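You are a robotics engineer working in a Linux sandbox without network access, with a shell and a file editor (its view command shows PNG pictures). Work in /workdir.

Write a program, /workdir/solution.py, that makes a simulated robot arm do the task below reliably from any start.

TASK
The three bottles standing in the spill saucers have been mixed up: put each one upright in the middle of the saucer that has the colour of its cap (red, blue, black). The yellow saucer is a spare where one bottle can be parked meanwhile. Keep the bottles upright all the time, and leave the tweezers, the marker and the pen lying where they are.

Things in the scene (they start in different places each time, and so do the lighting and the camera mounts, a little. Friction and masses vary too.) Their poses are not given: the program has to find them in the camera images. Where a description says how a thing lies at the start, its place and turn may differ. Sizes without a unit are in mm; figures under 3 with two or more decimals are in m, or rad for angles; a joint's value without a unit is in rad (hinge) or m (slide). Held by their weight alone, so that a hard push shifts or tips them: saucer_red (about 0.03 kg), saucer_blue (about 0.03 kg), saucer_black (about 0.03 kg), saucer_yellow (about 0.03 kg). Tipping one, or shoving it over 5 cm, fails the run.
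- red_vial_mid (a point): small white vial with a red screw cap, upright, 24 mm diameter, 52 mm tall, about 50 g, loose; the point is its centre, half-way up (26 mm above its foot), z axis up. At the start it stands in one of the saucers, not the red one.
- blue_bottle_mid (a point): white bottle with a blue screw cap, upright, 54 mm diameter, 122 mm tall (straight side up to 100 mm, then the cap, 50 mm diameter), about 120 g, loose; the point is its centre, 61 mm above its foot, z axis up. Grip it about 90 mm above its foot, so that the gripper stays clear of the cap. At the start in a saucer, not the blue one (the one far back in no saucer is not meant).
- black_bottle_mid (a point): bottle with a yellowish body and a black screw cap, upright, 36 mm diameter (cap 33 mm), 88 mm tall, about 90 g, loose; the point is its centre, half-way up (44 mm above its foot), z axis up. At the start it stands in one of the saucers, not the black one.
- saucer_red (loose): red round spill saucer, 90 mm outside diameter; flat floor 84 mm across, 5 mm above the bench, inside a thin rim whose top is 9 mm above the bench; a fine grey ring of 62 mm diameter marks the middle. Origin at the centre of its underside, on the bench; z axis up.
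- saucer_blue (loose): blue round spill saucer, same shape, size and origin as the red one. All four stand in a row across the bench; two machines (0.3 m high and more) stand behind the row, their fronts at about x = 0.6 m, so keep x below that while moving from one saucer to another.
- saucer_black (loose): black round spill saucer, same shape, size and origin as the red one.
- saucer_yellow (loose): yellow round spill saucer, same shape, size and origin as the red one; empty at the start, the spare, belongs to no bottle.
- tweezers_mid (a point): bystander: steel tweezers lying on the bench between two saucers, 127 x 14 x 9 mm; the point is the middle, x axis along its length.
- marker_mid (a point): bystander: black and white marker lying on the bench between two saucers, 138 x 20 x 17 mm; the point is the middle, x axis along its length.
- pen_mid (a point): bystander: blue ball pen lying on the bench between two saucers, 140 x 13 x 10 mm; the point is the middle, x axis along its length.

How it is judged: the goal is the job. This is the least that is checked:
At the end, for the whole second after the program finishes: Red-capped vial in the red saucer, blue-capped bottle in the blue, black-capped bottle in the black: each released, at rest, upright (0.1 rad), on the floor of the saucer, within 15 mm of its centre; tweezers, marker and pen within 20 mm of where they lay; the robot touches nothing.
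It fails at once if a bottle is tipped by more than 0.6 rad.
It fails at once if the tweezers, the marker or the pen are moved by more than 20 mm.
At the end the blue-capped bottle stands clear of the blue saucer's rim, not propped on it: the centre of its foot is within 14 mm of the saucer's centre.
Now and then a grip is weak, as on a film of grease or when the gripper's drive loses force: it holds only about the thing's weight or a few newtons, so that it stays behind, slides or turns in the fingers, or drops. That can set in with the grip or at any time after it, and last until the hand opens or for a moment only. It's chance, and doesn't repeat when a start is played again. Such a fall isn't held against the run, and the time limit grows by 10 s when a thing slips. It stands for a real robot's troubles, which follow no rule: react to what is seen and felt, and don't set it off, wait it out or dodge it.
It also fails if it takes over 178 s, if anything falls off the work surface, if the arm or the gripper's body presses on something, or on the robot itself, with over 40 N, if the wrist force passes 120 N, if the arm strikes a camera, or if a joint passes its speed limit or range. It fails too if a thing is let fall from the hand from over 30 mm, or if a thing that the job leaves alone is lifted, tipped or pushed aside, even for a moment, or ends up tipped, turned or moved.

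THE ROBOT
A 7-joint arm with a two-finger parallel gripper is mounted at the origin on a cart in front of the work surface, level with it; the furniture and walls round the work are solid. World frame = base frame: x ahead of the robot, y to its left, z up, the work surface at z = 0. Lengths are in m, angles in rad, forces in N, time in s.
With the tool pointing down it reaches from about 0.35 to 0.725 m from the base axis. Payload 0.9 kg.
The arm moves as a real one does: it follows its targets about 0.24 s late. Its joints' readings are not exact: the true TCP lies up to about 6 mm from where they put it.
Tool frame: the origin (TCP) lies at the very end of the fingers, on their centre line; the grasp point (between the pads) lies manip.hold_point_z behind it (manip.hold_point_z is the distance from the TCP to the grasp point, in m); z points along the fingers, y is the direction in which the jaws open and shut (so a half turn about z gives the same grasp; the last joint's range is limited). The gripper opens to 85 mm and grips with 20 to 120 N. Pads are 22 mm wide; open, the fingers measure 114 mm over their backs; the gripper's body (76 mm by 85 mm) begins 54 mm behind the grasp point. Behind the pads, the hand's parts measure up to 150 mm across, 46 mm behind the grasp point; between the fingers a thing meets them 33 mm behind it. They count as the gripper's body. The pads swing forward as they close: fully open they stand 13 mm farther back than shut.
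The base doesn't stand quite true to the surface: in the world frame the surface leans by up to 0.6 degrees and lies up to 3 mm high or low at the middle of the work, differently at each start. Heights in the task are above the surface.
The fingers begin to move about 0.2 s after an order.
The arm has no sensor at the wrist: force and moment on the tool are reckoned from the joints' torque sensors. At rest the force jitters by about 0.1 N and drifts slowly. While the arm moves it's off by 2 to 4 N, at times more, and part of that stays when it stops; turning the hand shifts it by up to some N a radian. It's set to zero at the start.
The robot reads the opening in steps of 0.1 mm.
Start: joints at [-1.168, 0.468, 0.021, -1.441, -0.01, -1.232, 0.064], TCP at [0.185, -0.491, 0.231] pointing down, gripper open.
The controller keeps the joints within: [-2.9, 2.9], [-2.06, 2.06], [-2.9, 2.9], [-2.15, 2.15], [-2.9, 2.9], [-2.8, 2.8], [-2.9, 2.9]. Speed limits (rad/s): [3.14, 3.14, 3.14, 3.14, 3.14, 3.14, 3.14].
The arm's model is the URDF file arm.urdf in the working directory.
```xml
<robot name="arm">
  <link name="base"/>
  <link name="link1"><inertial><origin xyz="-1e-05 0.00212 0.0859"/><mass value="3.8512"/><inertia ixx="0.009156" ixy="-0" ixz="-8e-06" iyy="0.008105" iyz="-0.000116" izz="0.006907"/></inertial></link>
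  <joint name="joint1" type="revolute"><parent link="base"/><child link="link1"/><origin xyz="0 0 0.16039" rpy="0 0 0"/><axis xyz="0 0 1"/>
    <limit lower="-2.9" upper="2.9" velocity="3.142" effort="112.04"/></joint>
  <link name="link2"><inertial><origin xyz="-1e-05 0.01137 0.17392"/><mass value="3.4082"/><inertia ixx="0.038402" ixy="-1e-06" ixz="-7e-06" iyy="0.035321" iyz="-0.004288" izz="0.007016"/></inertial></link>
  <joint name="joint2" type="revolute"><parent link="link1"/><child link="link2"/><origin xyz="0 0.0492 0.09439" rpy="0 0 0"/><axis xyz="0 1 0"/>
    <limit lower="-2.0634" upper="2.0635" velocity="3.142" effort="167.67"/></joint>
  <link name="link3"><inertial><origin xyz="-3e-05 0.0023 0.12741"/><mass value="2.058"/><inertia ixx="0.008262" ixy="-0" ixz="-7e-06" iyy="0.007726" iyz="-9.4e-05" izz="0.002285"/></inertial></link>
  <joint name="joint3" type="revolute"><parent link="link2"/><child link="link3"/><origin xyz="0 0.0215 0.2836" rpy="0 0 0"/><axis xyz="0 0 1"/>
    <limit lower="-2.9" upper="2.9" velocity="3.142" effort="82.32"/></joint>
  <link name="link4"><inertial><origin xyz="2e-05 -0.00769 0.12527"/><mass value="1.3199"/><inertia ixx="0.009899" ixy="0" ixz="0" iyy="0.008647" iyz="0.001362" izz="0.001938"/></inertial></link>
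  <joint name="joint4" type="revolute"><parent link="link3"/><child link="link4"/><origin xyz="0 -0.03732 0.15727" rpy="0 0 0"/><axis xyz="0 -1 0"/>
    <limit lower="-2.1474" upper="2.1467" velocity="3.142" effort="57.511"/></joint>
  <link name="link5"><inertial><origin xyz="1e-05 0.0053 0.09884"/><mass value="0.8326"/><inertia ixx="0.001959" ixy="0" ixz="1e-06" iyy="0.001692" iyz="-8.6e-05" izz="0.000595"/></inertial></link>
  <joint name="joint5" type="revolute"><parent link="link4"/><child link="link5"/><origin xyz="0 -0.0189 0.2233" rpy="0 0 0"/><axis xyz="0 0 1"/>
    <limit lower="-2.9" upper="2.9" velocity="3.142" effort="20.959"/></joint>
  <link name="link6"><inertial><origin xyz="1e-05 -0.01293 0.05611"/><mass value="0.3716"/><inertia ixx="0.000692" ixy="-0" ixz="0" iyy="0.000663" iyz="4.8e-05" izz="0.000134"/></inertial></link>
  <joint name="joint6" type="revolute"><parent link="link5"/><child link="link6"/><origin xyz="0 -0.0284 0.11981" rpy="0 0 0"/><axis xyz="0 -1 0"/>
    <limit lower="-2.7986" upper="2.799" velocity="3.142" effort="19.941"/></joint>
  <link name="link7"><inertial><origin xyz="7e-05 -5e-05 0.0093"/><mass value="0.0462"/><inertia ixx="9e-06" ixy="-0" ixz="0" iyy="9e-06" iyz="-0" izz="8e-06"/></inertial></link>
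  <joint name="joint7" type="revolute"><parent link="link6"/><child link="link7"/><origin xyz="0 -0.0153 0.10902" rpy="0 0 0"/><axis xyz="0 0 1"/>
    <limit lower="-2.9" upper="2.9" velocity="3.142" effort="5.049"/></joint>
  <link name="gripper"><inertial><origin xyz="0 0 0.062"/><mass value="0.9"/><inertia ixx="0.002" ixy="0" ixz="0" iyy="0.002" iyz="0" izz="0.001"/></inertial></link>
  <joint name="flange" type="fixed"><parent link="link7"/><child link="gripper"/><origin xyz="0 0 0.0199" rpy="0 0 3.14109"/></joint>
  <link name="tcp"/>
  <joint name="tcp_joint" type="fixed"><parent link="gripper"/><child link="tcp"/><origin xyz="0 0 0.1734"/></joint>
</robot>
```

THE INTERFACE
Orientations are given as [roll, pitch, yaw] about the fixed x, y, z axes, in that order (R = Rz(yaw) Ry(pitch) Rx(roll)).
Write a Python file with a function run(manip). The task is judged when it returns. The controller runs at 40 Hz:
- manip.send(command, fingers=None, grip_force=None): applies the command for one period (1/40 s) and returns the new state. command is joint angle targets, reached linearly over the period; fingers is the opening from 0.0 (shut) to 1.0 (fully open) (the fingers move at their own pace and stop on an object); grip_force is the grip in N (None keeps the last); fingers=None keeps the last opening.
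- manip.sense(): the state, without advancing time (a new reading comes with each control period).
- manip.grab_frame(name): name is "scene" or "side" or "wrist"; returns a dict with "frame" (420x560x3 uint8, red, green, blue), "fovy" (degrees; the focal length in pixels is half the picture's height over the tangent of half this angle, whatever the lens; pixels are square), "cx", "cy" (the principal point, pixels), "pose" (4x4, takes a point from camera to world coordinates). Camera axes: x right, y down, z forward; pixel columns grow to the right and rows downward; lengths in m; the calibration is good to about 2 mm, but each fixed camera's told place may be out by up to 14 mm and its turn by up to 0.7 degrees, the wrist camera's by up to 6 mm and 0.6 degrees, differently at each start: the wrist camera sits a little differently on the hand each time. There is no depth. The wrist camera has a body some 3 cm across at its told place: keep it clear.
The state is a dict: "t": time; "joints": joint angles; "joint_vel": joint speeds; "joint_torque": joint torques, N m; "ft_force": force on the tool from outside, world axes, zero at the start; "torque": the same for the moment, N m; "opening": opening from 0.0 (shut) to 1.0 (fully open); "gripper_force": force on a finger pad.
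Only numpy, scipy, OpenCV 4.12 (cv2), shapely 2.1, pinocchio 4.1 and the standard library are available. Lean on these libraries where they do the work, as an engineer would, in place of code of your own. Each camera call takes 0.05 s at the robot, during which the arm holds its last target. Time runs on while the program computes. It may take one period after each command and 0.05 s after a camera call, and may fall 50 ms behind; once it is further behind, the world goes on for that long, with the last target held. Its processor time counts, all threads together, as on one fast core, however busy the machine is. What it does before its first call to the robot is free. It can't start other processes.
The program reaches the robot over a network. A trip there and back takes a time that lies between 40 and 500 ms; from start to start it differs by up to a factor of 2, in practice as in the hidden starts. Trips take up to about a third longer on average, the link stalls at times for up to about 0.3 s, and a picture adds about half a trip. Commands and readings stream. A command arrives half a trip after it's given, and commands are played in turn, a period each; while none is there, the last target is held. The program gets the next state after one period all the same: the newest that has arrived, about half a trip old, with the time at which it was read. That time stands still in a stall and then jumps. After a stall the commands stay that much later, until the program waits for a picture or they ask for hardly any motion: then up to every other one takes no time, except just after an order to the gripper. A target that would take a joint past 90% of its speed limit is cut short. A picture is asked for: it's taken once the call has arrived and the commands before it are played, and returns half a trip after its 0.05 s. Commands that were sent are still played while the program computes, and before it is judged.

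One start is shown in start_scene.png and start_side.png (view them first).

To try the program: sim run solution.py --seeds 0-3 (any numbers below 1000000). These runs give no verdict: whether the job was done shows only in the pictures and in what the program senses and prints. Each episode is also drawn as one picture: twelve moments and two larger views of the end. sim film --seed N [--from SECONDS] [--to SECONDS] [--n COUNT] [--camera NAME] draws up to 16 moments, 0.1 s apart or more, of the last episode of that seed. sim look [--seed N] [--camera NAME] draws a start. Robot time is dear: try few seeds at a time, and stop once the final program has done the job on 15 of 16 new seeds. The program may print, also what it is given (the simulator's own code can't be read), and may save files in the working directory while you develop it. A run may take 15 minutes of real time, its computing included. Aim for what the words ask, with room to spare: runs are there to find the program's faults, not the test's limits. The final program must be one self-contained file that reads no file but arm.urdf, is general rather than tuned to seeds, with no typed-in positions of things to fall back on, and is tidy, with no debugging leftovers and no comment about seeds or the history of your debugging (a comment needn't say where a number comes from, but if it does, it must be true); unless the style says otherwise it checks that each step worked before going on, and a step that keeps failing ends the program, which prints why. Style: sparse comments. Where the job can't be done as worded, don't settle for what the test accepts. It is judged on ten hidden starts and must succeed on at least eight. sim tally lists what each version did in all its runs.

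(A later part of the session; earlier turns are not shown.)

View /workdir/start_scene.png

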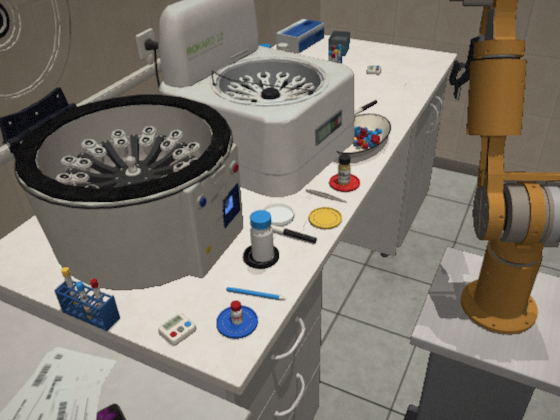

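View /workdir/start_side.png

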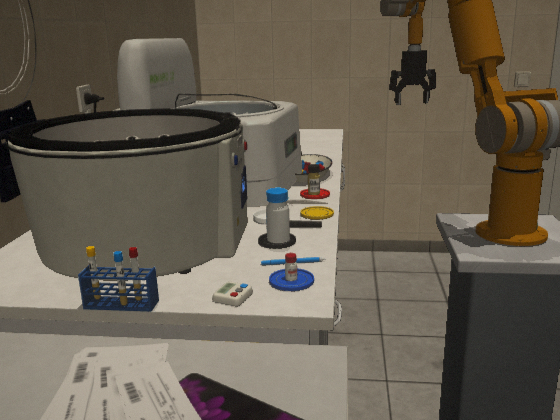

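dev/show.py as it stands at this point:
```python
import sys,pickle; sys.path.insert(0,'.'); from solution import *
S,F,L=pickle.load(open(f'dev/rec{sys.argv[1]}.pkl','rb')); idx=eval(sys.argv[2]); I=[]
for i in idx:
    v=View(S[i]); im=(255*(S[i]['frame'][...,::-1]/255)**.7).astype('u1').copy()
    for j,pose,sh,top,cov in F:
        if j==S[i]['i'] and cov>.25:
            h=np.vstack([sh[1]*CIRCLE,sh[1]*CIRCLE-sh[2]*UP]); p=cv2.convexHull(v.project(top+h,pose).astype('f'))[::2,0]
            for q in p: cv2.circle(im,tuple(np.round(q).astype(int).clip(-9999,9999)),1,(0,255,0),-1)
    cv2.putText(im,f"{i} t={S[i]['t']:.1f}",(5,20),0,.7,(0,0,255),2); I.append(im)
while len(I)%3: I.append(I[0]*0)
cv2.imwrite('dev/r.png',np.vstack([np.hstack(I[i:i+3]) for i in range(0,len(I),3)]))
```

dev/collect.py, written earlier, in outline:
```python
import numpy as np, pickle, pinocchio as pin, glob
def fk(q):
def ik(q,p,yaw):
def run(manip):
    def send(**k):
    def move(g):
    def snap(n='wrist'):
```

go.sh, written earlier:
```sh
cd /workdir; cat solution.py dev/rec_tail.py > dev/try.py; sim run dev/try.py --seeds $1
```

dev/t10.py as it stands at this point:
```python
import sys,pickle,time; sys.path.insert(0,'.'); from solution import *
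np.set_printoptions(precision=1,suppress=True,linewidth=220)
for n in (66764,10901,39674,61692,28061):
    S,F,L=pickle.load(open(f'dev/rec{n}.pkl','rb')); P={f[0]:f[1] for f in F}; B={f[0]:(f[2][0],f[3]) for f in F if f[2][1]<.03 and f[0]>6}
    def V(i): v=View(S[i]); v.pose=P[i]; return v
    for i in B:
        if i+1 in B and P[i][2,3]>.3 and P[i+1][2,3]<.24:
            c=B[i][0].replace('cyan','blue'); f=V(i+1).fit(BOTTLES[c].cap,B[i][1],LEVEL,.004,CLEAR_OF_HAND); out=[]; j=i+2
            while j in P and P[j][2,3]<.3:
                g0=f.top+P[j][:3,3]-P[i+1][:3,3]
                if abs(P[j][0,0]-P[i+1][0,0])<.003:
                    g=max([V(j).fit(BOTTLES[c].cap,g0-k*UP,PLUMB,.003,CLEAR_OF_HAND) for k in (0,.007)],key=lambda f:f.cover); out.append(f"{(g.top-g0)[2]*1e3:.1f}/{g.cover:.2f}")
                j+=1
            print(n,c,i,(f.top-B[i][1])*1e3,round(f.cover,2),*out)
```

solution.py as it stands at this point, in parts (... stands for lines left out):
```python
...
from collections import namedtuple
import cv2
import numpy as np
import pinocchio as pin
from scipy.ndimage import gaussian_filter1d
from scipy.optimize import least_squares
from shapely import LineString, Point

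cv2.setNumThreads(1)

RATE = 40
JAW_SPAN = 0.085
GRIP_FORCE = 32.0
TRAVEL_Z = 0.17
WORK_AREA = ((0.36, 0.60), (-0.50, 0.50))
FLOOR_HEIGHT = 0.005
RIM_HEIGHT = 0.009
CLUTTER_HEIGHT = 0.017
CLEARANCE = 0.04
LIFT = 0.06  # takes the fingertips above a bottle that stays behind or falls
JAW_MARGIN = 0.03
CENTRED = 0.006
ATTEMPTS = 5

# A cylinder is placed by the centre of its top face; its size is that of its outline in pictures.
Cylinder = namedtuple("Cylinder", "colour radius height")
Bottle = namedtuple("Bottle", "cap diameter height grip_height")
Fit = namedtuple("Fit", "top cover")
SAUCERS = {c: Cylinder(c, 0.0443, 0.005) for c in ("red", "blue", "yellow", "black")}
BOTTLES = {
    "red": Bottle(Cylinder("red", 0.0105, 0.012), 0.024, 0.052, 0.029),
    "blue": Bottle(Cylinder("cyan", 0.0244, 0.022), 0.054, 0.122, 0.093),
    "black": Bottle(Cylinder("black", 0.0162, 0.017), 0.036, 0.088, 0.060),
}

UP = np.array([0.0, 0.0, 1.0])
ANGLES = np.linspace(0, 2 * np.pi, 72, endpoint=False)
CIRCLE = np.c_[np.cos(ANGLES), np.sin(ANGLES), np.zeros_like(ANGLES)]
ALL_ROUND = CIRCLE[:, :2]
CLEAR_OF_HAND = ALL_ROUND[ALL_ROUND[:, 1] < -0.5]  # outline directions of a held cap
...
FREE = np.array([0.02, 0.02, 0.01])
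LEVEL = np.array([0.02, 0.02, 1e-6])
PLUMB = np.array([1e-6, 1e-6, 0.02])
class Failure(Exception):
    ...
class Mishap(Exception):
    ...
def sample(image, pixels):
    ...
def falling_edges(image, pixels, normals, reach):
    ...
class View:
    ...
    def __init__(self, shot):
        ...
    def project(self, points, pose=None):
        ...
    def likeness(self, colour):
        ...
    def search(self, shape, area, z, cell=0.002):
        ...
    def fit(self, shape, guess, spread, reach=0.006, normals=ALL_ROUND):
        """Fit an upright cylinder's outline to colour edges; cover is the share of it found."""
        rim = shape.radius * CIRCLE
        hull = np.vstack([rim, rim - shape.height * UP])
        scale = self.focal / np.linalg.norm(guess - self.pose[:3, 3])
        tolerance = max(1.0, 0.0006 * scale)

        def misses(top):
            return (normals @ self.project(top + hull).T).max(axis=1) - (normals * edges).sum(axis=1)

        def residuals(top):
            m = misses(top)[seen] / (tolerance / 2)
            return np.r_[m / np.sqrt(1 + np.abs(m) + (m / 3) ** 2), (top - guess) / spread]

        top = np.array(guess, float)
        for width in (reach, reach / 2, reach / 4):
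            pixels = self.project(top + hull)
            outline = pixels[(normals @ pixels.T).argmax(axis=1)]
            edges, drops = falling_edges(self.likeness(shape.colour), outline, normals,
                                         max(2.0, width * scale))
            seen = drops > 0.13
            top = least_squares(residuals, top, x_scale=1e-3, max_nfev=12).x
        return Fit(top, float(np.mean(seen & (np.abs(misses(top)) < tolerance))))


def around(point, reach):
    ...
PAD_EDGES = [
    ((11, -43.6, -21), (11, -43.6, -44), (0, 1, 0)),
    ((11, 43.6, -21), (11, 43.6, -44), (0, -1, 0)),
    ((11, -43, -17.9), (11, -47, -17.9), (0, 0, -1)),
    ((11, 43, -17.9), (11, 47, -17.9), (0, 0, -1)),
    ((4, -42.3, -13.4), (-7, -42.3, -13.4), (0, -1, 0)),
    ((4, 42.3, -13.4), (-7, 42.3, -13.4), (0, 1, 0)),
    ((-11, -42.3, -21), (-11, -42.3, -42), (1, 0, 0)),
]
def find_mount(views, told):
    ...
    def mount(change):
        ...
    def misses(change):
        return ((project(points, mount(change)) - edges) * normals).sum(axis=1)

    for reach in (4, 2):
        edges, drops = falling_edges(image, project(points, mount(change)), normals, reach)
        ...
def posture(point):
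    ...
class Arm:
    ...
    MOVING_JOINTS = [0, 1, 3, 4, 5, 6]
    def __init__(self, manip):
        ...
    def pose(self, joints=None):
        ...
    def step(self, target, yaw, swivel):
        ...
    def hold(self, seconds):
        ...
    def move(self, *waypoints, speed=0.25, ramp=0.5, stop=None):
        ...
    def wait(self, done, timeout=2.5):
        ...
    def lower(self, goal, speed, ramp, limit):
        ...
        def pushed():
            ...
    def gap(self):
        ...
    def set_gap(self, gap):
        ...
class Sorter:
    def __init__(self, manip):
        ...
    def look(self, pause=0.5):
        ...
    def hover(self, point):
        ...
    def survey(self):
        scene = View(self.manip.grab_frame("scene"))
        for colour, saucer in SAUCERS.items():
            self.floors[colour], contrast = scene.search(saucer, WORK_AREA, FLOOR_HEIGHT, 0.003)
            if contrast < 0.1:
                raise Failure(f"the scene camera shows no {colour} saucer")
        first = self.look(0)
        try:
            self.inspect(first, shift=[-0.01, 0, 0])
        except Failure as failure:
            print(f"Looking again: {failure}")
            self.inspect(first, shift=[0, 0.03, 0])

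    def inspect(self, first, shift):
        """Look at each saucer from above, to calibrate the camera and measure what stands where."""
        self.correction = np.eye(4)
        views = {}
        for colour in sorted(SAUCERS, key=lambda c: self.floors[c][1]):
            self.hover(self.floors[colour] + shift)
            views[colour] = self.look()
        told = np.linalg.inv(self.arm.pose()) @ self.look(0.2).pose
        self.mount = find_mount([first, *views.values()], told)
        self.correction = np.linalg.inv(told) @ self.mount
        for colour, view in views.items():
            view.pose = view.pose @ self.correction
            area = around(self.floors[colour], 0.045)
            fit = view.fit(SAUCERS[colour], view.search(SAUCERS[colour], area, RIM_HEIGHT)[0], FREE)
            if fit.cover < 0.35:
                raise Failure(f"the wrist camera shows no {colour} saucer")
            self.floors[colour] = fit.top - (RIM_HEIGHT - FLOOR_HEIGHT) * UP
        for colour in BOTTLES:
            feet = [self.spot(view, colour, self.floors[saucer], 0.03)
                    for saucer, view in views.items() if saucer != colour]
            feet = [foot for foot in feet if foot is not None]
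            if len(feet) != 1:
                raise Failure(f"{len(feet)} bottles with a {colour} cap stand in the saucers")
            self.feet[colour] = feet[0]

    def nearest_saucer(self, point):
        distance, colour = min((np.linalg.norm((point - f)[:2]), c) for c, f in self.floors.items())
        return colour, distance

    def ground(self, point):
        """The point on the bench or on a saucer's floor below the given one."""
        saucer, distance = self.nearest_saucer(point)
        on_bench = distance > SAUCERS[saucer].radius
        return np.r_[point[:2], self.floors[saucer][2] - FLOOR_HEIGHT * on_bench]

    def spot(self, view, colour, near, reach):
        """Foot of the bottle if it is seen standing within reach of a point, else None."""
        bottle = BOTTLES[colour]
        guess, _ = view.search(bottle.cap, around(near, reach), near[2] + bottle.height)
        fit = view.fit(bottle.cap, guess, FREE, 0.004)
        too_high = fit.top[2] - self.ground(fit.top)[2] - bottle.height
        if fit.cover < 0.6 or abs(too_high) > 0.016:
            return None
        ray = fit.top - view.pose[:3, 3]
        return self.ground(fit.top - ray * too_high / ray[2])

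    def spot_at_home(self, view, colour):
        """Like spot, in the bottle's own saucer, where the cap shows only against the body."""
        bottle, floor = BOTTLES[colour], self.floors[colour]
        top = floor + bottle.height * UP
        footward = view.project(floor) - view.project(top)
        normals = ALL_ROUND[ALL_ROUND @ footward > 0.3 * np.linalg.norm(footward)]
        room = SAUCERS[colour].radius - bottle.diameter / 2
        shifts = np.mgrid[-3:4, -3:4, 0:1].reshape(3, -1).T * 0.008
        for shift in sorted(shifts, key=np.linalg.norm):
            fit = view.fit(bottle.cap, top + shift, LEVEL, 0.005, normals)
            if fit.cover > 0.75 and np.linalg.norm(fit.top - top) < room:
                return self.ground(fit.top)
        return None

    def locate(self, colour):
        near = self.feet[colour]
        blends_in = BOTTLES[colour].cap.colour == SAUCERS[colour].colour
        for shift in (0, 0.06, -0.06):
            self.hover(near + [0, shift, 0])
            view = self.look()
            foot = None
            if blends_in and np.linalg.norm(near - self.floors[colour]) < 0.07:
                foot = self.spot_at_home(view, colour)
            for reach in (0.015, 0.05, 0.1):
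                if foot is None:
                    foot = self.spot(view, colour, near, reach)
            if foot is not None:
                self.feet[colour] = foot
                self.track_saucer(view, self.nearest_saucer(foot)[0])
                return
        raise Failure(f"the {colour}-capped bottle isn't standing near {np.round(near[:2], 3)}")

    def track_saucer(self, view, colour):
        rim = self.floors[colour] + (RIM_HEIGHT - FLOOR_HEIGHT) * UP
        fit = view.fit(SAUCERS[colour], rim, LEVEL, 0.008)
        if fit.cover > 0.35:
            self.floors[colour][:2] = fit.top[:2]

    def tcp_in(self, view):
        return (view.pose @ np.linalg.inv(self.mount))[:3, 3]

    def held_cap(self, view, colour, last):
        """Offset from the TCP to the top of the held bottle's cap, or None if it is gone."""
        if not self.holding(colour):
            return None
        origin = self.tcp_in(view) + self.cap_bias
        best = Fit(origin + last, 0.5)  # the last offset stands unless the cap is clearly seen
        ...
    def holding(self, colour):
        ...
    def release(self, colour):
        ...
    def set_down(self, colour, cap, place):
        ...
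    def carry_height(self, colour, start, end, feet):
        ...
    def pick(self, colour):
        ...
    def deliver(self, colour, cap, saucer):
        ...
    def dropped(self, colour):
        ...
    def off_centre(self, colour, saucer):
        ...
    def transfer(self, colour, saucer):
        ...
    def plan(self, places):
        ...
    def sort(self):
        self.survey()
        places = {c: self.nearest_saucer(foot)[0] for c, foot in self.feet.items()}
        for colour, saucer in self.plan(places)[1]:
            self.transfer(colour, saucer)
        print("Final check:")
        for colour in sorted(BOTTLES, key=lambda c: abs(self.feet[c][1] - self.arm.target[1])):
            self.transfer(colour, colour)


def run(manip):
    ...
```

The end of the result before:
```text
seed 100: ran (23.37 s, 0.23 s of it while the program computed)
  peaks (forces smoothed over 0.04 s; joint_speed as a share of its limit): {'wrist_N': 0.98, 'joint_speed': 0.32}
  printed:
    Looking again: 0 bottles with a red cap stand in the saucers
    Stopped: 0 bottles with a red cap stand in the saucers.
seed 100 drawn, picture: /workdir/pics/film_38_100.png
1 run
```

```bash
cd /workdir; bash dev/go.sh 100 | tee dev/out.txt; n=$(awk '/ rec /{print $2}' dev/out.txt); python3 dev/show.py $n "[0,2,3,4,5,8]"; python3 -c "
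import pickle,numpy as np
S,F,L=pickle.load(open('dev/rec$n.pkl','rb'))
for f in F: print(f[0],f[2],(f[3]*1e3).round(1),round(f[4],2),((np.linalg.inv(S[f[0]]['pose'])@f[1])[:3,3]*1e3).round(1))"
```

View /workdir/dev/r.png

```text
seed 100: ran (23.83 s, 0.22 s of it while the program computed)
  peaks (forces smoothed over 0.04 s; joint_speed as a share of its limit): {'wrist_N': 0.98, 'joint_speed': 0.32}
  printed:
    Looking again: 0 bottles with a red cap stand in the saucers
    Stopped: 0 bottles with a red cap stand in the saucers.
    rec 35558
seed 100 drawn, picture: /workdir/pics/film_39_100.png
1 run
2 ('red', 0.0443, 0.005) [ 460.1 -311.6    9.7] 0.88 [-0.6 -4.4  0.2]
3 ('yellow', 0.0443, 0.005) [ 480.7 -147.3    9.5] 1.0 [-0.6 -4.4  0.2]
4 ('blue', 0.0443, 0.005) [519.4  79.1   8.8] 1.0 [-0.6 -4.4  0.2]
5 ('black', 0.0443, 0.005) [516.3 247.7  10.4] 0.68 [-0.6 -4.4  0.2]
3 ('red', 0.0105, 0.012) [ 500.7 -121.3   57.5] 0.0 [-0.6 -4.4  0.2]
4 ('red', 0.0105, 0.012) [525.1  81.7  34.5] 0.86 [-0.6 -4.4  0.2]
5 ('red', 0.0105, 0.012) [548.3 217.7  58.4] 0.0 [-0.6 -4.4  0.2]
7 ('red', 0.0443, 0.005) [ 460.2 -311.4    9.8] 0.83 [-0.6 -4.3  0.2]
8 ('yellow', 0.0443, 0.005) [ 480.9 -147.     9.7] 1.0 [-0.6 -4.3  0.2]
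9 ('blue', 0.0443, 0.005) [519.5  79.4   9. ] 1.0 [-0.6 -4.3  0.2]
10 ('black', 0.0443, 0.005) [516.6 248.3  10. ] 0.71 [-0.6 -4.3  0.2]
8 ('red', 0.0105, 0.012) [ 494.9 -163.    57.7] 0.0 [-0.6 -4.3  0.2]
9 ('red', 0.0105, 0.012) [525.1  78.6  34. ] 0.86 [-0.6 -4.3  0.2]
10 ('red', 0.0105, 0.012) [490.6 250.3  58. ] 0.0 [-0.6 -4.3  0.2]
```

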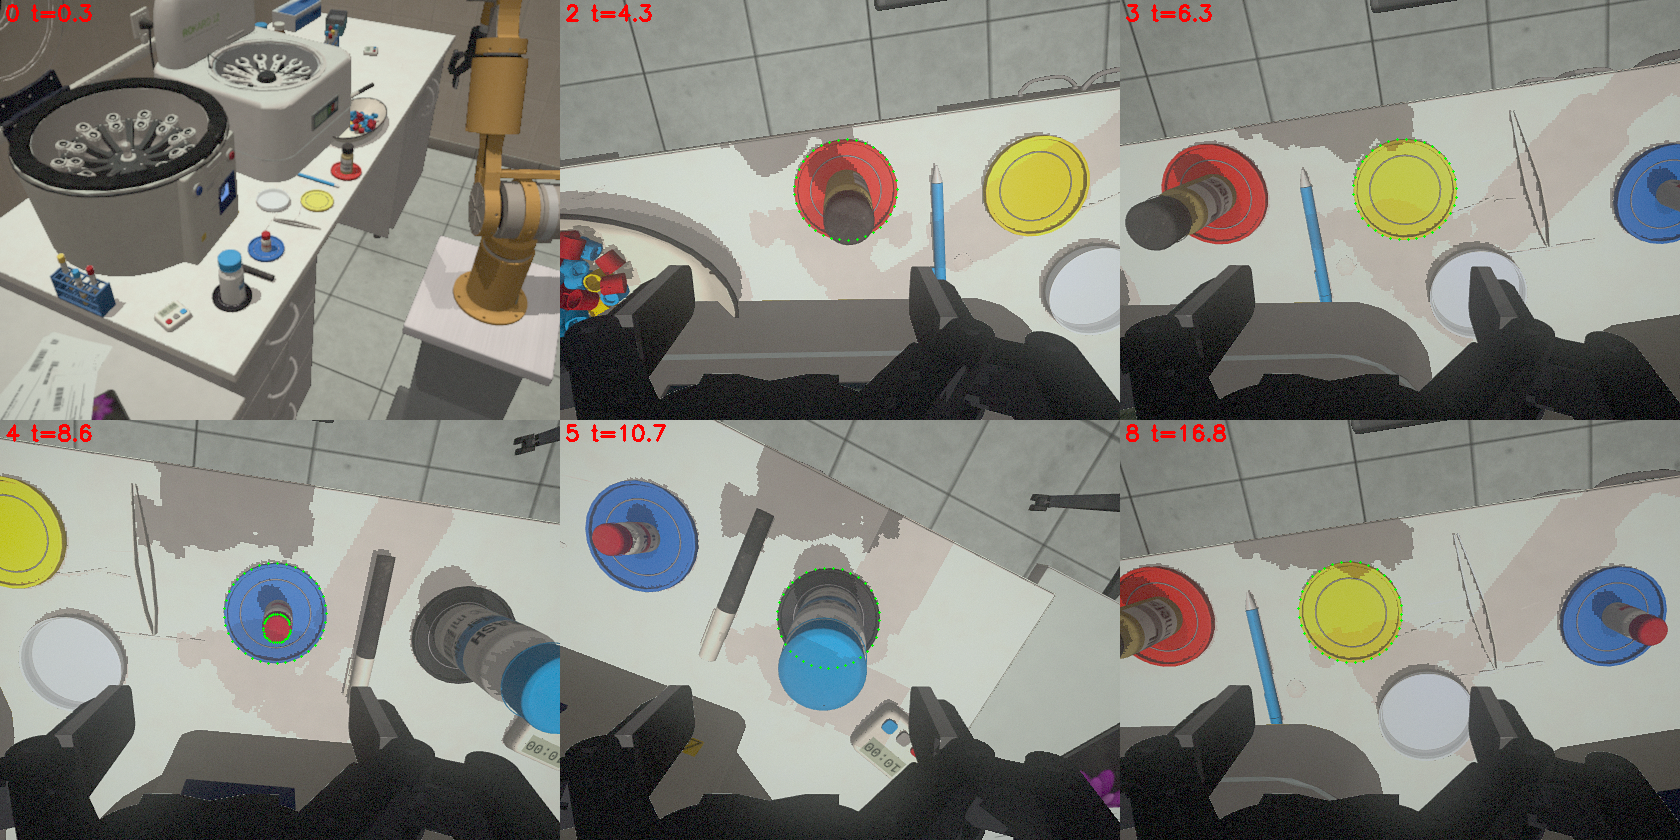

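```bash
cd /workdir; cat > dev/haze.py <<'E'
import sys,pickle,collections
src=open('solution.py').read()
for a,b in eval(sys.argv[1]) if len(sys.argv)>1 else []: assert a in src; src=src.replace(a,b)
exec(src); sys.path.insert(0,'dev'); from collect import fk
np.set_printoptions(precision=2,suppress=True,linewidth=220); rng=np.random.default_rng(0)
D=[pickle.load(open(f'dev/rec{n}.pkl','rb')) for n in (10315,51023,80016,82641,20995,56383,96796,12900,66764,38482)]
for al in (0,.3,.45):
  R=collections.defaultdict(list)
  for S,F,L in D:
    P={f[0]:f[1] for f in F}; B={f[0]:(f[2][0],f[3]) for f in F if f[2][1]<.03 and f[0]>6}; SA={f[0]:(f[2][0],f[3]) for f in F if f[2][1]>.03}
    def V(i,a=al):
        v=View({**S[i],'frame':S[i]['frame']*(1-a)+a*(160+rng.normal(0,5,(420,560,3)))}); v.pose=P.get(i,v.pose); return v
    told=np.linalg.inv(fk(L[-1][0]))@S[-2]['pose']; M=find_mount([V(i) for i in range(1,6)],told); R['mount'].append([1e3*np.linalg.norm((S[2]['pose']@np.linalg.inv(told)@M-P[2])[:3,3])])
    for i in range(2,6):
        c,t=SA[i]; v=V(i); f=v.fit(SAUCERS[c],v.search(SAUCERS[c],around(t,.045),.009)[0],FREE); g,sc=V(0).search(SAUCERS[c],WORK_AREA,.005,.003); R['saucer '+c].append([f.cover,(f.top-t)[2]*1e3,sc,np.linalg.norm(g-t)*1e3])
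    for i in B:
        if P[i][2,3]<.3 or i not in SA: continue
        c=B[i][0].replace('cyan','blue'); b=BOTTLES[c]; z=SA[i][1][2]-.004+b.height; v=V(i)
        if SA[i][0]==c!='blue':
            t=B[i][1]; fw=v.project(t-b.height*UP)-v.project(t); f=v.fit(b.cap,t,LEVEL,.005,ALL_ROUND[ALL_ROUND@fw>.3*np.linalg.norm(fw)]); R['home '+c].append([f.cover,1e3*np.linalg.norm(f.top-t)]); continue
        f=v.fit(b.cap,v.search(b.cap,around(B[i][1],.015),z)[0],FREE,.004); R['spot '+c].append([f.cover,(f.top[2]-z)*1e3])
        if i+1 in B and P[i+1][2,3]<.24:
            f=V(i+1).fit(b.cap,B[i+1][1],LEVEL,.004,CLEAR_OF_HAND); g0=f.top+P[i+3][:3,3]-P[i+1][:3,3]; g=V(i+3).fit(b.cap,g0,PLUMB,.003,CLEAR_OF_HAND); R['held '+c].append([f.cover,1e3*np.linalg.norm(f.top-B[i+1][1])])
  print('haze',al)
  for k in sorted(R): print('  ',k,'min',np.min(R[k],0),'med',np.median(R[k],0),'max',np.max(R[k],0))
E
python3 dev/haze.py; python3 -c "
import pickle
S=pickle.load(open('dev/rec35558.pkl','rb'))[0]; print(S[4]['frame'][184:204:2,277], S[2]['frame'][215:220,285:290].mean((0,1)))"
```

```text
haze 0
   held black min [0.92 0.  ] med [1.   0.02] max [1.   0.27]
   held blue min [0.67 0.01] med [0.79 0.05] max [0.92 0.38]
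   held red min [1. 0.] med [1.   0.01] max [1.   0.09]
   home black min [0.86 0.  ] med [0.93 0.03] max [0.97 0.09]
   home red min [0.93 0.  ] med [1.   0.02] max [1.   0.07]
   mount min [0.56] med [0.86] max [1.37]
   saucer black min [ 0.67 -0.16  0.43 10.04] med [ 0.72 -0.01  0.5  17.74] max [ 0.75  0.03  0.59 37.84]
   saucer blue min [ 1.   -0.03  0.34 12.22] med [ 1.    0.01  0.46 18.73] max [ 1.    0.05  0.55 33.14]
   saucer red min [ 0.83 -0.09  0.37 13.27] med [ 0.85  0.02  0.46 20.86] max [ 0.93  0.07  0.48 39.22]
   saucer yellow min [ 0.93 -0.07  0.21  9.05] med [ 1.   -0.    0.35 19.94] max [ 1.    0.05  0.47 46.5 ]
   spot black min [ 0.88 -0.94] med [0.94 0.33] max [1.   2.43]
   spot blue min [ 0.61 -6.17] med [ 0.94 -4.8 ] max [ 1.   -0.58]
   spot red min [1.   1.24] med [1.   2.61] max [1.   4.34]
haze 0.3
   held black min [0.88 0.01] med [0.96 0.02] max [1.   0.23]
   held blue min [0.46 0.01] med [0.67 0.47] max [0.79 1.  ]
   held red min [1.   0.01] med [1.   0.03] max [1.  0.1]
   home black min [0.86 0.  ] med [0.93 0.05] max [0.97 0.14]
   home red min [0.72 0.01] med [0.97 0.06] max [1.   0.45]
   mount min [0.69] med [0.87] max [1.25]
   saucer black min [ 0.65 -0.23  0.32 10.04] med [ 0.72 -0.01  0.38 17.74] max [ 0.75  0.14  0.45 37.84]
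   saucer blue min [ 1.   -0.27  0.2  12.31] med [ 1.   -0.1   0.31 18.73] max [ 1.    0.06  0.39 33.14]
   saucer red min [ 0.83 -0.25  0.24 13.27] med [ 0.85 -0.08  0.32 19.61] max [ 0.93  0.04  0.34 39.22]
   saucer yellow min [ 0.93 -0.43  0.15  9.05] med [ 1.   -0.15  0.27 19.11] max [ 1.    0.1   0.35 46.5 ]
   spot black min [ 0.89 -0.76] med [0.96 0.45] max [1.   2.68]
   spot blue min [ 0.6  -5.61] med [ 0.69 -2.87] max [ 0.89 -1.16]
   spot red min [ 0.92 -0.45] med [1.   1.91] max [1.   4.24]
haze 0.45
   held black min [0.88 0.02] med [0.92 0.07] max [1.   0.21]
   held blue min [0.17 0.2 ] med [0.5  0.46] max [0.62 1.14]
   held red min [1.   0.01] med [1.   0.03] max [1.  0.1]
   home black min [0.79 0.01] med [0.9  0.06] max [0.97 0.16]
   home red min [0.66 0.01] med [0.88 0.08] max [1.   2.33]
   mount min [0.6] med [0.88] max [1.23]
   saucer black min [ 0.67 -0.45  0.25 10.04] med [ 0.72 -0.14  0.3  17.74] max [ 0.75  0.1   0.36 37.84]
   saucer blue min [ 1.   -0.45  0.15 12.31] med [ 1.   -0.16  0.24 18.73] max [ 1.    0.01  0.31 39.75]
   saucer red min [ 0.83 -0.44  0.19 13.19] med [ 0.85 -0.07  0.25 19.61] max [ 0.9   0.02  0.28 39.22]
   saucer yellow min [ 0.93 -0.61  0.12  9.05] med [ 1.   -0.2   0.22 19.11] max [ 1.   -0.01  0.28 43.51]
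   spot black min [ 0.88 -0.75] med [0.94 0.59] max [1.   2.92]
   spot blue min [ 0.57 -4.92] med [ 0.64 -2.72] max [ 0.78 -1.58]
   spot red min [  0.82 -11.78] med [0.97 1.04] max [1.   3.95]
[[ 70  60  62]
 [ 71  70  71]
 [ 93  92  88]
 [103 103  99]
 [ 50  28  41]
 [ 69  35  47]
 [118  38  52]
 [161  45  54]
 [156  36  49]
 [153  32  42]] [59.2  50.72 47.32]
```

```bash
cd /workdir; python3 - <<'E'
s=open('solution.py').read()
def rep(a,b):
    global s
    assert a in s,a
    s=s.replace(a,b)
def between(a,b,new):
    global s
    i=s.index(a); j=s.index(b,i); s=s[:i]+new+s[j:]
rep("max(1.0, 0.0006 * scale)","max(1.0, scale * np.clip(0.045 * shape.radius, 0.0006, 0.0011))")
rep("drops > 0.13","drops > 0.1"); rep("contrast < 0.1:","contrast < 0.07:"); rep("self.floors[colour], 0.045)","self.floors[colour], 0.07)")
rep("self.hover(self.floors[colour] + shift)","self.hover(np.minimum(self.floors[colour] + shift, [SURVEY_X, np.inf, np.inf]))")
rep("TRAVEL_Z = 0.17\n","TRAVEL_Z = 0.17\nSURVEY_X = 0.54  # limit that keeps the hand off the machines while positions are still rough\n")
rep('Fit = namedtuple("Fit", "top cover")\n','Fit = namedtuple("Fit", "top cover")\nSighting = namedtuple("Sighting", "foot cover sure")\n')
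between("            feet = [self.spot(","    def nearest_saucer",'''            seen = max((self.spot(view, colour, self.floors[saucer], 0.03)
                        for saucer, view in views.items() if saucer != colour),
                       key=lambda s: s.cover)
            if seen.cover < 0.5:
                raise Failure(f"no bottle with a {colour} cap stands in the saucers")
            self.feet[colour] = seen.foot
        if len(set(self.places().values())) < len(BOTTLES):
            raise Failure("two bottles seem to share a saucer")

    def places(self):
        return {colour: self.nearest_saucer(foot)[0] for colour, foot in self.feet.items()}

''')
rep('''        places = {c: self.nearest_saucer(foot)[0] for c, foot in self.feet.items()}
        for colour, saucer in self.plan(places)[1]:''','''        for colour, saucer in self.plan(self.places())[1]:''')
between("    def spot(","    def track_saucer",'''    def spot(self, view, colour, near, reach):
        """Best sighting within reach of a point; sure if the cap's size says the bottle stands."""
        bottle = BOTTLES[colour]
        guess, _ = view.search(bottle.cap, around(near, reach), near[2] + bottle.height)
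        fit = view.fit(bottle.cap, guess, FREE, 0.004)
        too_high = fit.top[2] - self.ground(fit.top)[2] - bottle.height
        ray = fit.top - view.pose[:3, 3]
        foot = self.ground(fit.top - ray * too_high / ray[2])
        return Sighting(foot, fit.cover, fit.cover > 0.6 and abs(too_high) < 0.016)

    def spot_at_home(self, view, colour):
        """Like spot, in the bottle's own saucer, where the cap shows only against the body."""
        bottle, floor = BOTTLES[colour], self.floors[colour]
        top = floor + bottle.height * UP
        footward = view.project(floor) - view.project(top)
        normals = ALL_ROUND[ALL_ROUND @ footward > 0.3 * np.linalg.norm(footward)]
        room = SAUCERS[colour].radius - bottle.diameter / 2
        shifts = np.mgrid[-3:4, -3:4, 0:1].reshape(3, -1).T * 0.008
        best = Fit(top, 0.0)
        for shift in sorted(shifts, key=np.linalg.norm):
            fit = view.fit(bottle.cap, top + shift, LEVEL, 0.005, normals)
            if fit.cover > best.cover and np.linalg.norm(fit.top - top) < room:
                best = fit
            if best.cover > 0.75:
                break
        return Sighting(self.ground(best.top), best.cover, best.cover > 0.65)

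    def sightings(self, view, colour, near):
        blends_in = BOTTLES[colour].cap.colour == SAUCERS[colour].colour
        if blends_in and np.linalg.norm(near - self.floors[colour]) < 0.07:
            yield self.spot_at_home(view, colour)
        for reach in (0.015, 0.05, 0.1):
            yield self.spot(view, colour, near, reach)

    def locate(self, colour):
        """Find the standing bottle by one sure sighting, or by two views that agree."""
        near, earlier = self.feet[colour], []
        for shift in (0, 0.07, -0.07):
            self.hover(near + [-abs(shift) / 3, shift, 0])
            view = self.look()
            doubtful = []
            for foot, cover, sure in self.sightings(view, colour, near):
                if cover < 0.5:
                    continue
                if sure or any(np.linalg.norm(foot - other) < 0.004 for other in earlier):
                    self.feet[colour] = foot
                    self.track_saucer(view, self.nearest_saucer(foot)[0])
                    return
                doubtful.append(foot)
            earlier += doubtful
        raise Failure(f"the {colour}-capped bottle isn't standing near {np.round(near[:2], 3)}")

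''')
open('solution.py','w').write(s)
E
python3 dev/haze.py | grep -E "haze|blue|red|saucer black"; bash dev/go.sh 100
```

```text
haze 0
   held blue min [0.92 0.  ] med [1.   0.07] max [1.   0.42]
   held red min [1. 0.] med [1.   0.01] max [1.   0.09]
   home red min [0.93 0.  ] med [1.   0.02] max [1.   0.07]
   saucer black min [ 0.67 -0.09  0.43 10.04] med [ 0.72  0.    0.5  17.74] max [ 0.76  0.12  0.59 37.84]
   saucer blue min [ 1.   -0.02  0.34 12.22] med [ 1.    0.    0.46 18.73] max [ 1.    0.05  0.55 33.14]
   saucer red min [ 0.83 -0.07  0.37 13.27] med [ 0.85  0.04  0.46 20.86] max [ 0.93  0.07  0.48 39.22]
   spot blue min [ 0.89 -5.96] med [ 0.99 -4.45] max [ 1.   -1.07]
   spot red min [1.   1.24] med [1.   2.61] max [1.   4.34]
haze 0.3
   held blue min [0.71 0.12] med [0.92 0.34] max [1.   1.09]
   held red min [1.   0.01] med [1.   0.03] max [1.  0.1]
   home red min [0.72 0.01] med [0.98 0.07] max [1.   0.45]
   saucer black min [ 0.67 -0.12  0.32 10.04] med [ 0.72  0.01  0.38 17.74] max [ 0.75  0.14  0.45 37.84]
   saucer blue min [ 1.   -0.26  0.2  12.31] med [ 1.   -0.11  0.31 18.73] max [ 1.    0.09  0.39 33.14]
   saucer red min [ 0.83 -0.24  0.24 13.27] med [ 0.85 -0.07  0.32 19.61] max [ 0.93  0.08  0.34 39.22]
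   spot blue min [ 0.78 -5.52] med [ 0.87 -2.12] max [ 1.  -0.1]
   spot red min [ 0.92 -0.45] med [1.   1.91] max [1.   4.24]
haze 0.45
   held blue min [0.5  0.02] med [0.71 0.26] max [0.92 1.05]
   held red min [1.   0.01] med [1.   0.03] max [1.  0.1]
   home red min [0.62 0.  ] med [0.9  0.09] max [1.  2.3]
   saucer black min [ 0.67 -0.37  0.25 10.04] med [ 0.72 -0.09  0.3  17.74] max [ 0.75  0.06  0.36 37.84]
   saucer blue min [ 1.   -0.47  0.15 12.31] med [ 1.   -0.18  0.24 18.73] max [ 1.    0.03  0.31 39.75]
   saucer red min [ 0.83 -0.4   0.19 13.19] med [ 0.85 -0.08  0.25 19.61] max [ 0.92  0.03  0.28 39.22]
   spot blue min [ 0.68 -5.24] med [ 0.75 -3.18] max [ 0.92 -1.51]
   spot red min [  0.82 -11.78] med [0.97 1.04] max [1.   3.95]
seed 100: ran (123.82 s, 0.33 s of it while the program computed)
  peaks (forces smoothed over 0.04 s; joint_speed as a share of its limit): {'wrist_N': 15.03, 'joint_speed': 0.32}
  printed:
       t=21.9 #10 held red [-0.   0.  41.5] cover 1.00 gap 22.9 F 12
       lower 0.003 False 0.0
       t=26.3 #11 held red [-0.  0. 45.] cover 1.00 gap 22.9 F 13
    red-capped bottle: the grip was weak
    red-capped bottle in the yellow saucer, 2.3 mm off centre
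       lower 0.003 True 5.3
    blue-capped bottle in the blue saucer, 1.0 mm off centre
       t=85.5 #32 held black [-0.  -0.  42.3] cover 0.96 gap 33.6 F 34
    black-capped bottle in the black saucer, 0.6 mm off centre
    red-capped bottle in the red saucer, 0.2 mm off centre
    Final check:
    red-capped bottle in the red saucer, 0.2 mm off centre
    blue-capped bottle in the blue saucer, 1.0 mm off centre
    black-capped bottle in the black saucer, 0.5 mm off centre
    Done: each bottle stands in its own saucer.
    rec 35558
seed 100 drawn, picture: /workdir/pics/film_40_100.png
1 run
```

```bash
cd /workdir; sim run solution.py --seeds 200-207 | tee dev/f1.txt | grep -v -E "drawn|saucer, [01]\.. mm|Final|printed"
```

```text
seed 200: ran (108.05 s, 0.21 s of it while the program computed)
  peaks (forces smoothed over 0.04 s; joint_speed as a share of its limit): {'wrist_N': 15.41, 'joint_speed': 0.33}
    Done: each bottle stands in its own saucer.
seed 201: ran (102.47 s, 0.17 s of it while the program computed)
  peaks (forces smoothed over 0.04 s; joint_speed as a share of its limit): {'wrist_N': 13.75, 'joint_speed': 0.33}
    Done: each bottle stands in its own saucer.
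seed 202: ran (103.3 s, 0.18 s of it while the program computed)
  peaks (forces smoothed over 0.04 s; joint_speed as a share of its limit): {'wrist_N': 17.9, 'joint_speed': 0.32}
    Done: each bottle stands in its own saucer.
seed 203: ran (97.71 s, 0.18 s of it while the program computed)
  peaks (forces smoothed over 0.04 s; joint_speed as a share of its limit): {'wrist_N': 13.15, 'joint_speed': 0.32}
    Done: each bottle stands in its own saucer.
seed 204: ran (101.42 s, 0.21 s of it while the program computed)
  peaks (forces smoothed over 0.04 s; joint_speed as a share of its limit): {'wrist_N': 18.5, 'joint_speed': 0.33}
    Done: each bottle stands in its own saucer.
seed 205: ran (105.83 s, 0.19 s of it while the program computed)
  peaks (forces smoothed over 0.04 s; joint_speed as a share of its limit): {'wrist_N': 14.98, 'joint_speed': 0.32}
    Done: each bottle stands in its own saucer.
seed 206: ran (107.78 s, 0.2 s of it while the program computed)
  peaks (forces smoothed over 0.04 s; joint_speed as a share of its limit): {'wrist_N': 12.95, 'joint_speed': 0.33}
    Done: each bottle stands in its own saucer.
seed 207: ran (100.62 s, 0.2 s of it while the program computed)
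  peaks (forces smoothed over 0.04 s; joint_speed as a share of its limit): {'wrist_N': 19.26, 'joint_speed': 0.32}
    blue-capped bottle in the yellow saucer, 2.0 mm off centre
    Done: each bottle stands in its own saucer.
8 run
```

```bash
cd /workdir; sim run solution.py --seeds 208-215 | tee dev/f2.txt | grep -v -E "drawn|saucer, [01]\.. mm|Final|printed"; python3 - <<'E'
import re,cv2,numpy as np
t=open('dev/f1.txt').read()+open('dev/f2.txt').read()
print('worst final',max(float(x) for b in t.split('Final check:')[1:] for x in re.findall(r'([\d.]+) mm off',b.split('Done')[0])))
I=[cv2.resize(cv2.imread(p)[675:],None,fx=.55,fy=.55,interpolation=cv2.INTER_AREA) for p in re.findall(r'picture: (\S+)',t)]
I+=[I[0]*0]*2
cv2.imwrite('dev/r.png',np.vstack([np.hstack(I[i:i+3]) for i in range(0,18,3)]))
E
sim tally
```

View /workdir/dev/r.png

```text
seed 208: ran (105.37 s, 0.22 s of it while the program computed)
  peaks (forces smoothed over 0.04 s; joint_speed as a share of its limit): {'wrist_N': 19.96, 'joint_speed': 0.32}
    Done: each bottle stands in its own saucer.
seed 209: ran (120.66 s, 0.22 s of it while the program computed)
  peaks (forces smoothed over 0.04 s; joint_speed as a share of its limit): {'wrist_N': 12.31, 'joint_speed': 0.33}
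    red-capped bottle: the grip was weak
    black-capped bottle: the grip was weak
    Done: each bottle stands in its own saucer.
seed 210: ran (106.83 s, 0.2 s of it while the program computed)
  peaks (forces smoothed over 0.04 s; joint_speed as a share of its limit): {'wrist_N': 18.25, 'joint_speed': 0.33}
    Done: each bottle stands in its own saucer.
seed 211: ran (109.17 s, 0.19 s of it while the program computed)
  peaks (forces smoothed over 0.04 s; joint_speed as a share of its limit): {'wrist_N': 17.04, 'joint_speed': 0.33}
    black-capped bottle: the grip was weak
    Done: each bottle stands in its own saucer.
seed 212: ran (102.94 s, 0.2 s of it while the program computed)
  peaks (forces smoothed over 0.04 s; joint_speed as a share of its limit): {'wrist_N': 16.1, 'joint_speed': 0.32}
    Done: each bottle stands in its own saucer.
seed 213: ran (96.81 s, 0.21 s of it while the program computed)
  peaks (forces smoothed over 0.04 s; joint_speed as a share of its limit): {'wrist_N': 14.97, 'joint_speed': 0.33}
    Done: each bottle stands in its own saucer.
seed 214: ran (111.92 s, 0.19 s of it while the program computed)
  peaks (forces smoothed over 0.04 s; joint_speed as a share of its limit): {'wrist_N': 18.75, 'joint_speed': 0.33}
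    blue-capped bottle: the grip was weak
    Done: each bottle stands in its own saucer.
seed 215: ran (128.58 s, 0.2 s of it while the program computed)
  peaks (forces smoothed over 0.04 s; joint_speed as a share of its limit): {'wrist_N': 20.49, 'joint_speed': 0.33}
    blue-capped bottle: the grip was weak
    blue-capped bottle: the grip was weak
    Done: each bottle stands in its own saucer.
8 run
worst final 1.3
versions 1-3: 10 runs
version 4, dev/try.py: 2 runs, on seeds 0-1; peak wrist force 24 N, highest fall 8 mm, largest shift of a thing to be left alone 1 mm
version 5, dev/try.py: 6 runs, on seeds 2-7; peak wrist force 1 N, highest fall 0 mm, largest shift of a thing to be left alone 0 mm
version 6, dev/try.py: 5 runs, on seeds 2-6; peak wrist force 22 N, highest fall 0 mm, largest shift of a thing to be left alone 0 mm
version 7, dev/try.py: 1 runs, on seeds 5; peak wrist force 27 N, highest fall 0 mm, largest shift of a thing to be left alone 0 mm
version 8, dev/drop.py: 2 runs, on seeds 3-4; peak wrist force 8 N, highest fall 6 mm, largest shift of a thing to be left alone 0 mm
version 9, dev/drop.py: 2 runs, on seeds 3-4; peak wrist force 8 N, highest fall 32 mm, largest shift of a thing to be left alone 0 mm
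version 10, dev/try.py: 8 runs, on seeds 20-27; peak wrist force 20 N, highest fall 0 mm, largest shift of a thing to be left alone 0 mm
version 11, dev/drop.py: 1 runs, on seeds 6; peak wrist force 17 N, highest fall 37 mm, largest shift of a thing to be left alone 0 mm
version 12, solution.py: 1 runs, on seeds 100; peak wrist force 1 N, highest fall 0 mm, largest shift of a thing to be left alone 0 mm
version 13, dev/try.py: 1 runs, on seeds 100; peak wrist force 1 N, highest fall 0 mm, largest shift of a thing to be left alone 0 mm
version 14, dev/try.py: 1 runs, on seeds 100; peak wrist force 15 N, highest fall 0 mm, largest shift of a thing to be left alone 0 mm
version 15, solution.py as it stands: 16 runs, on seeds 200-215; peak wrist force 20 N, highest fall 0 mm, largest shift of a thing to be left alone 0 mm
```

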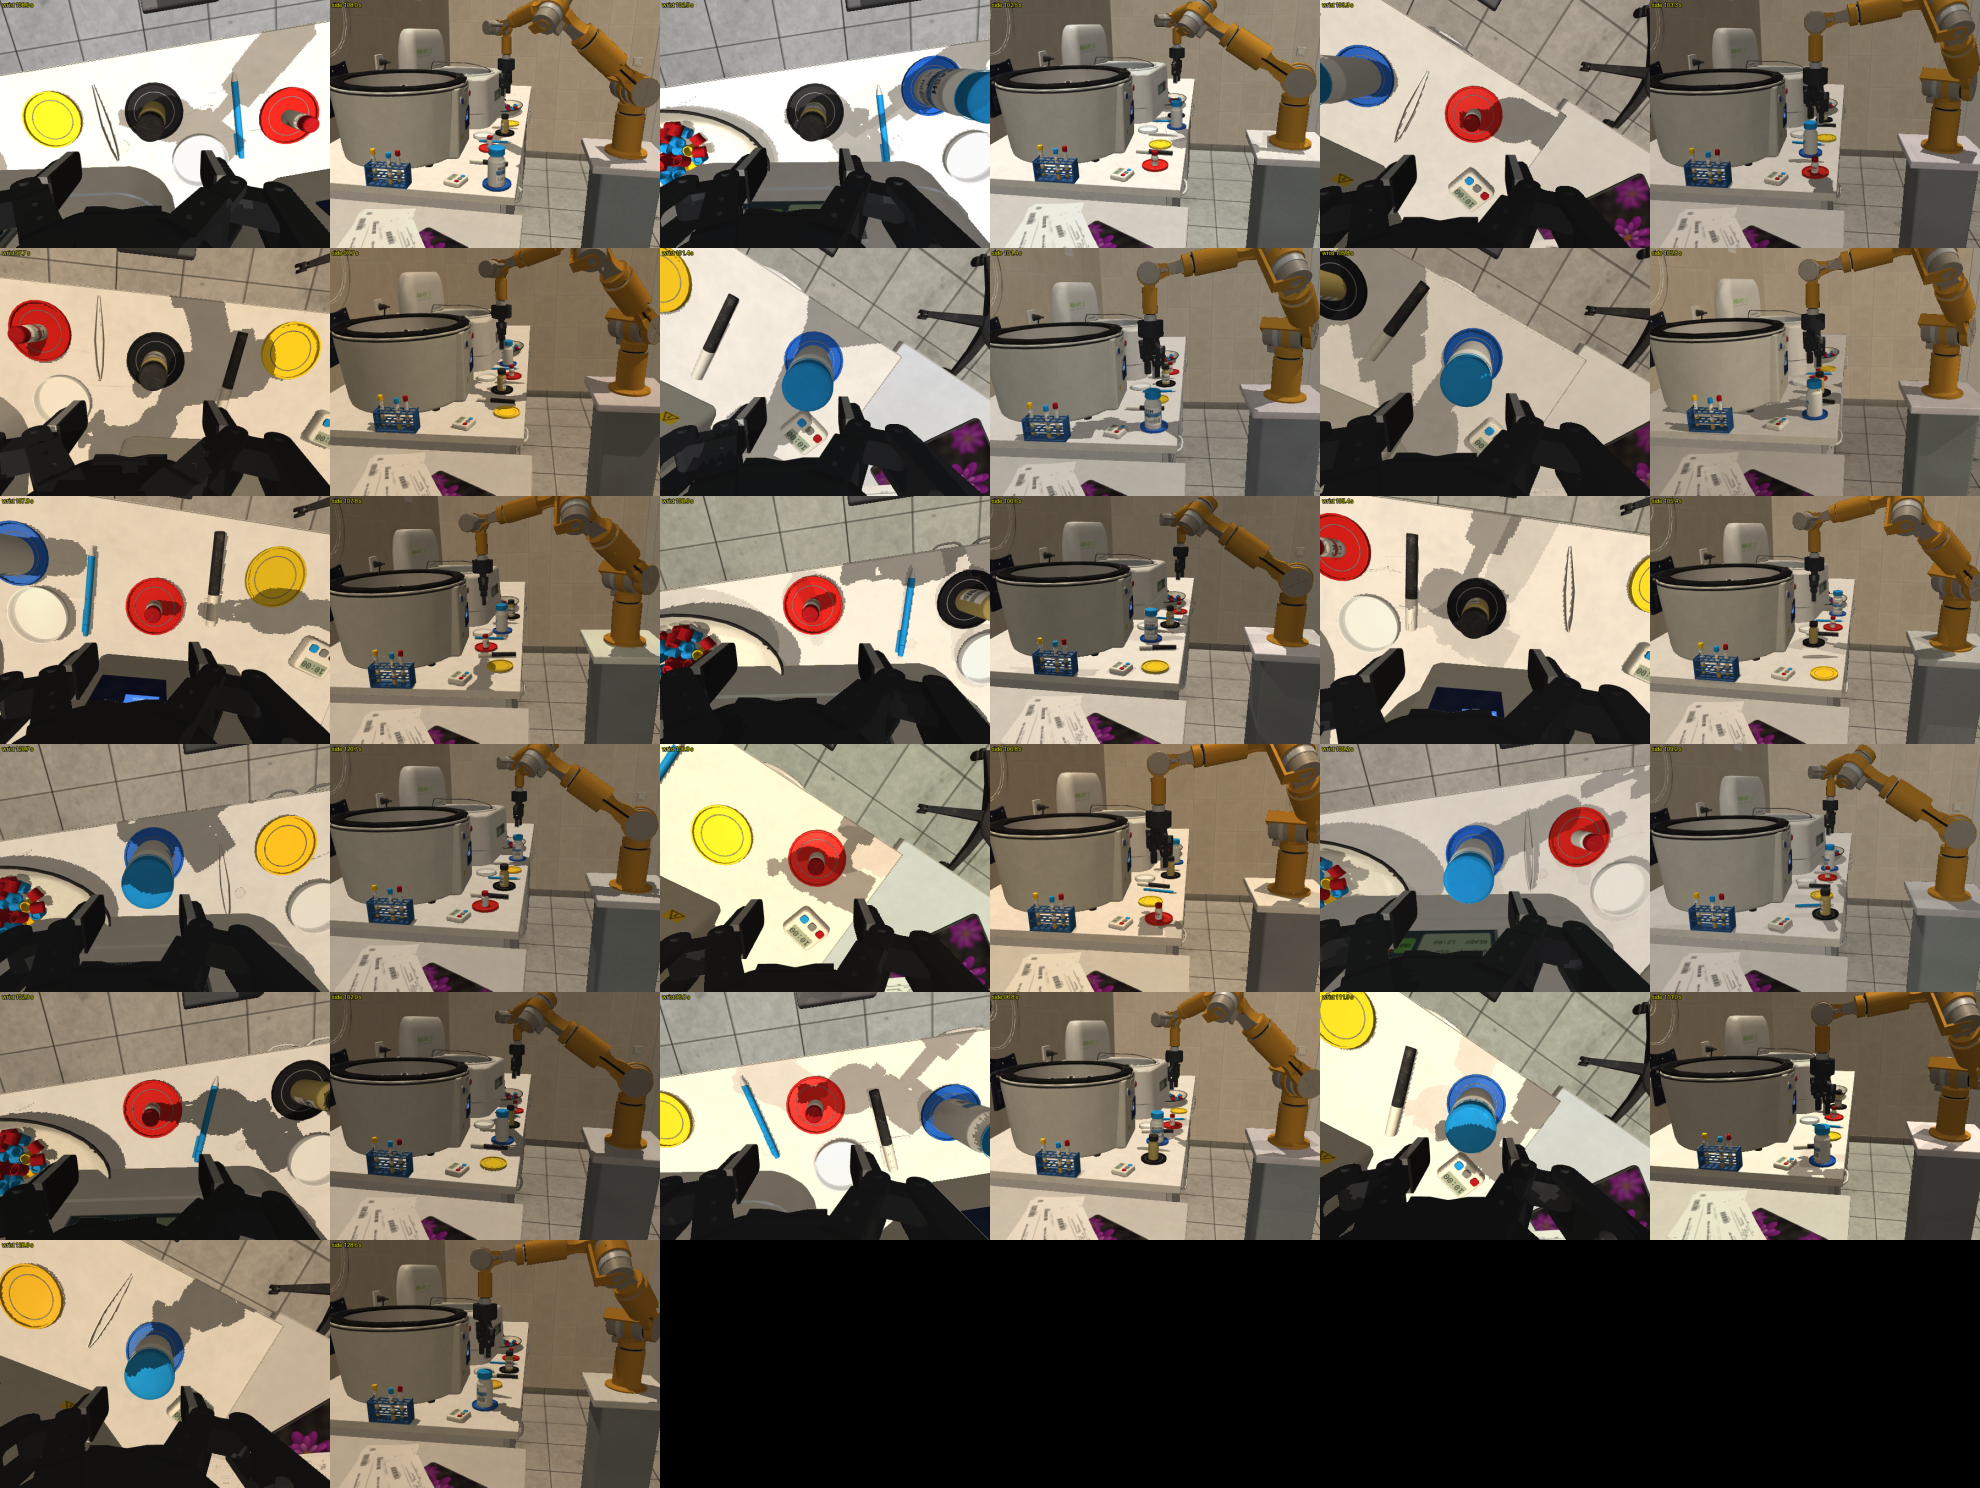

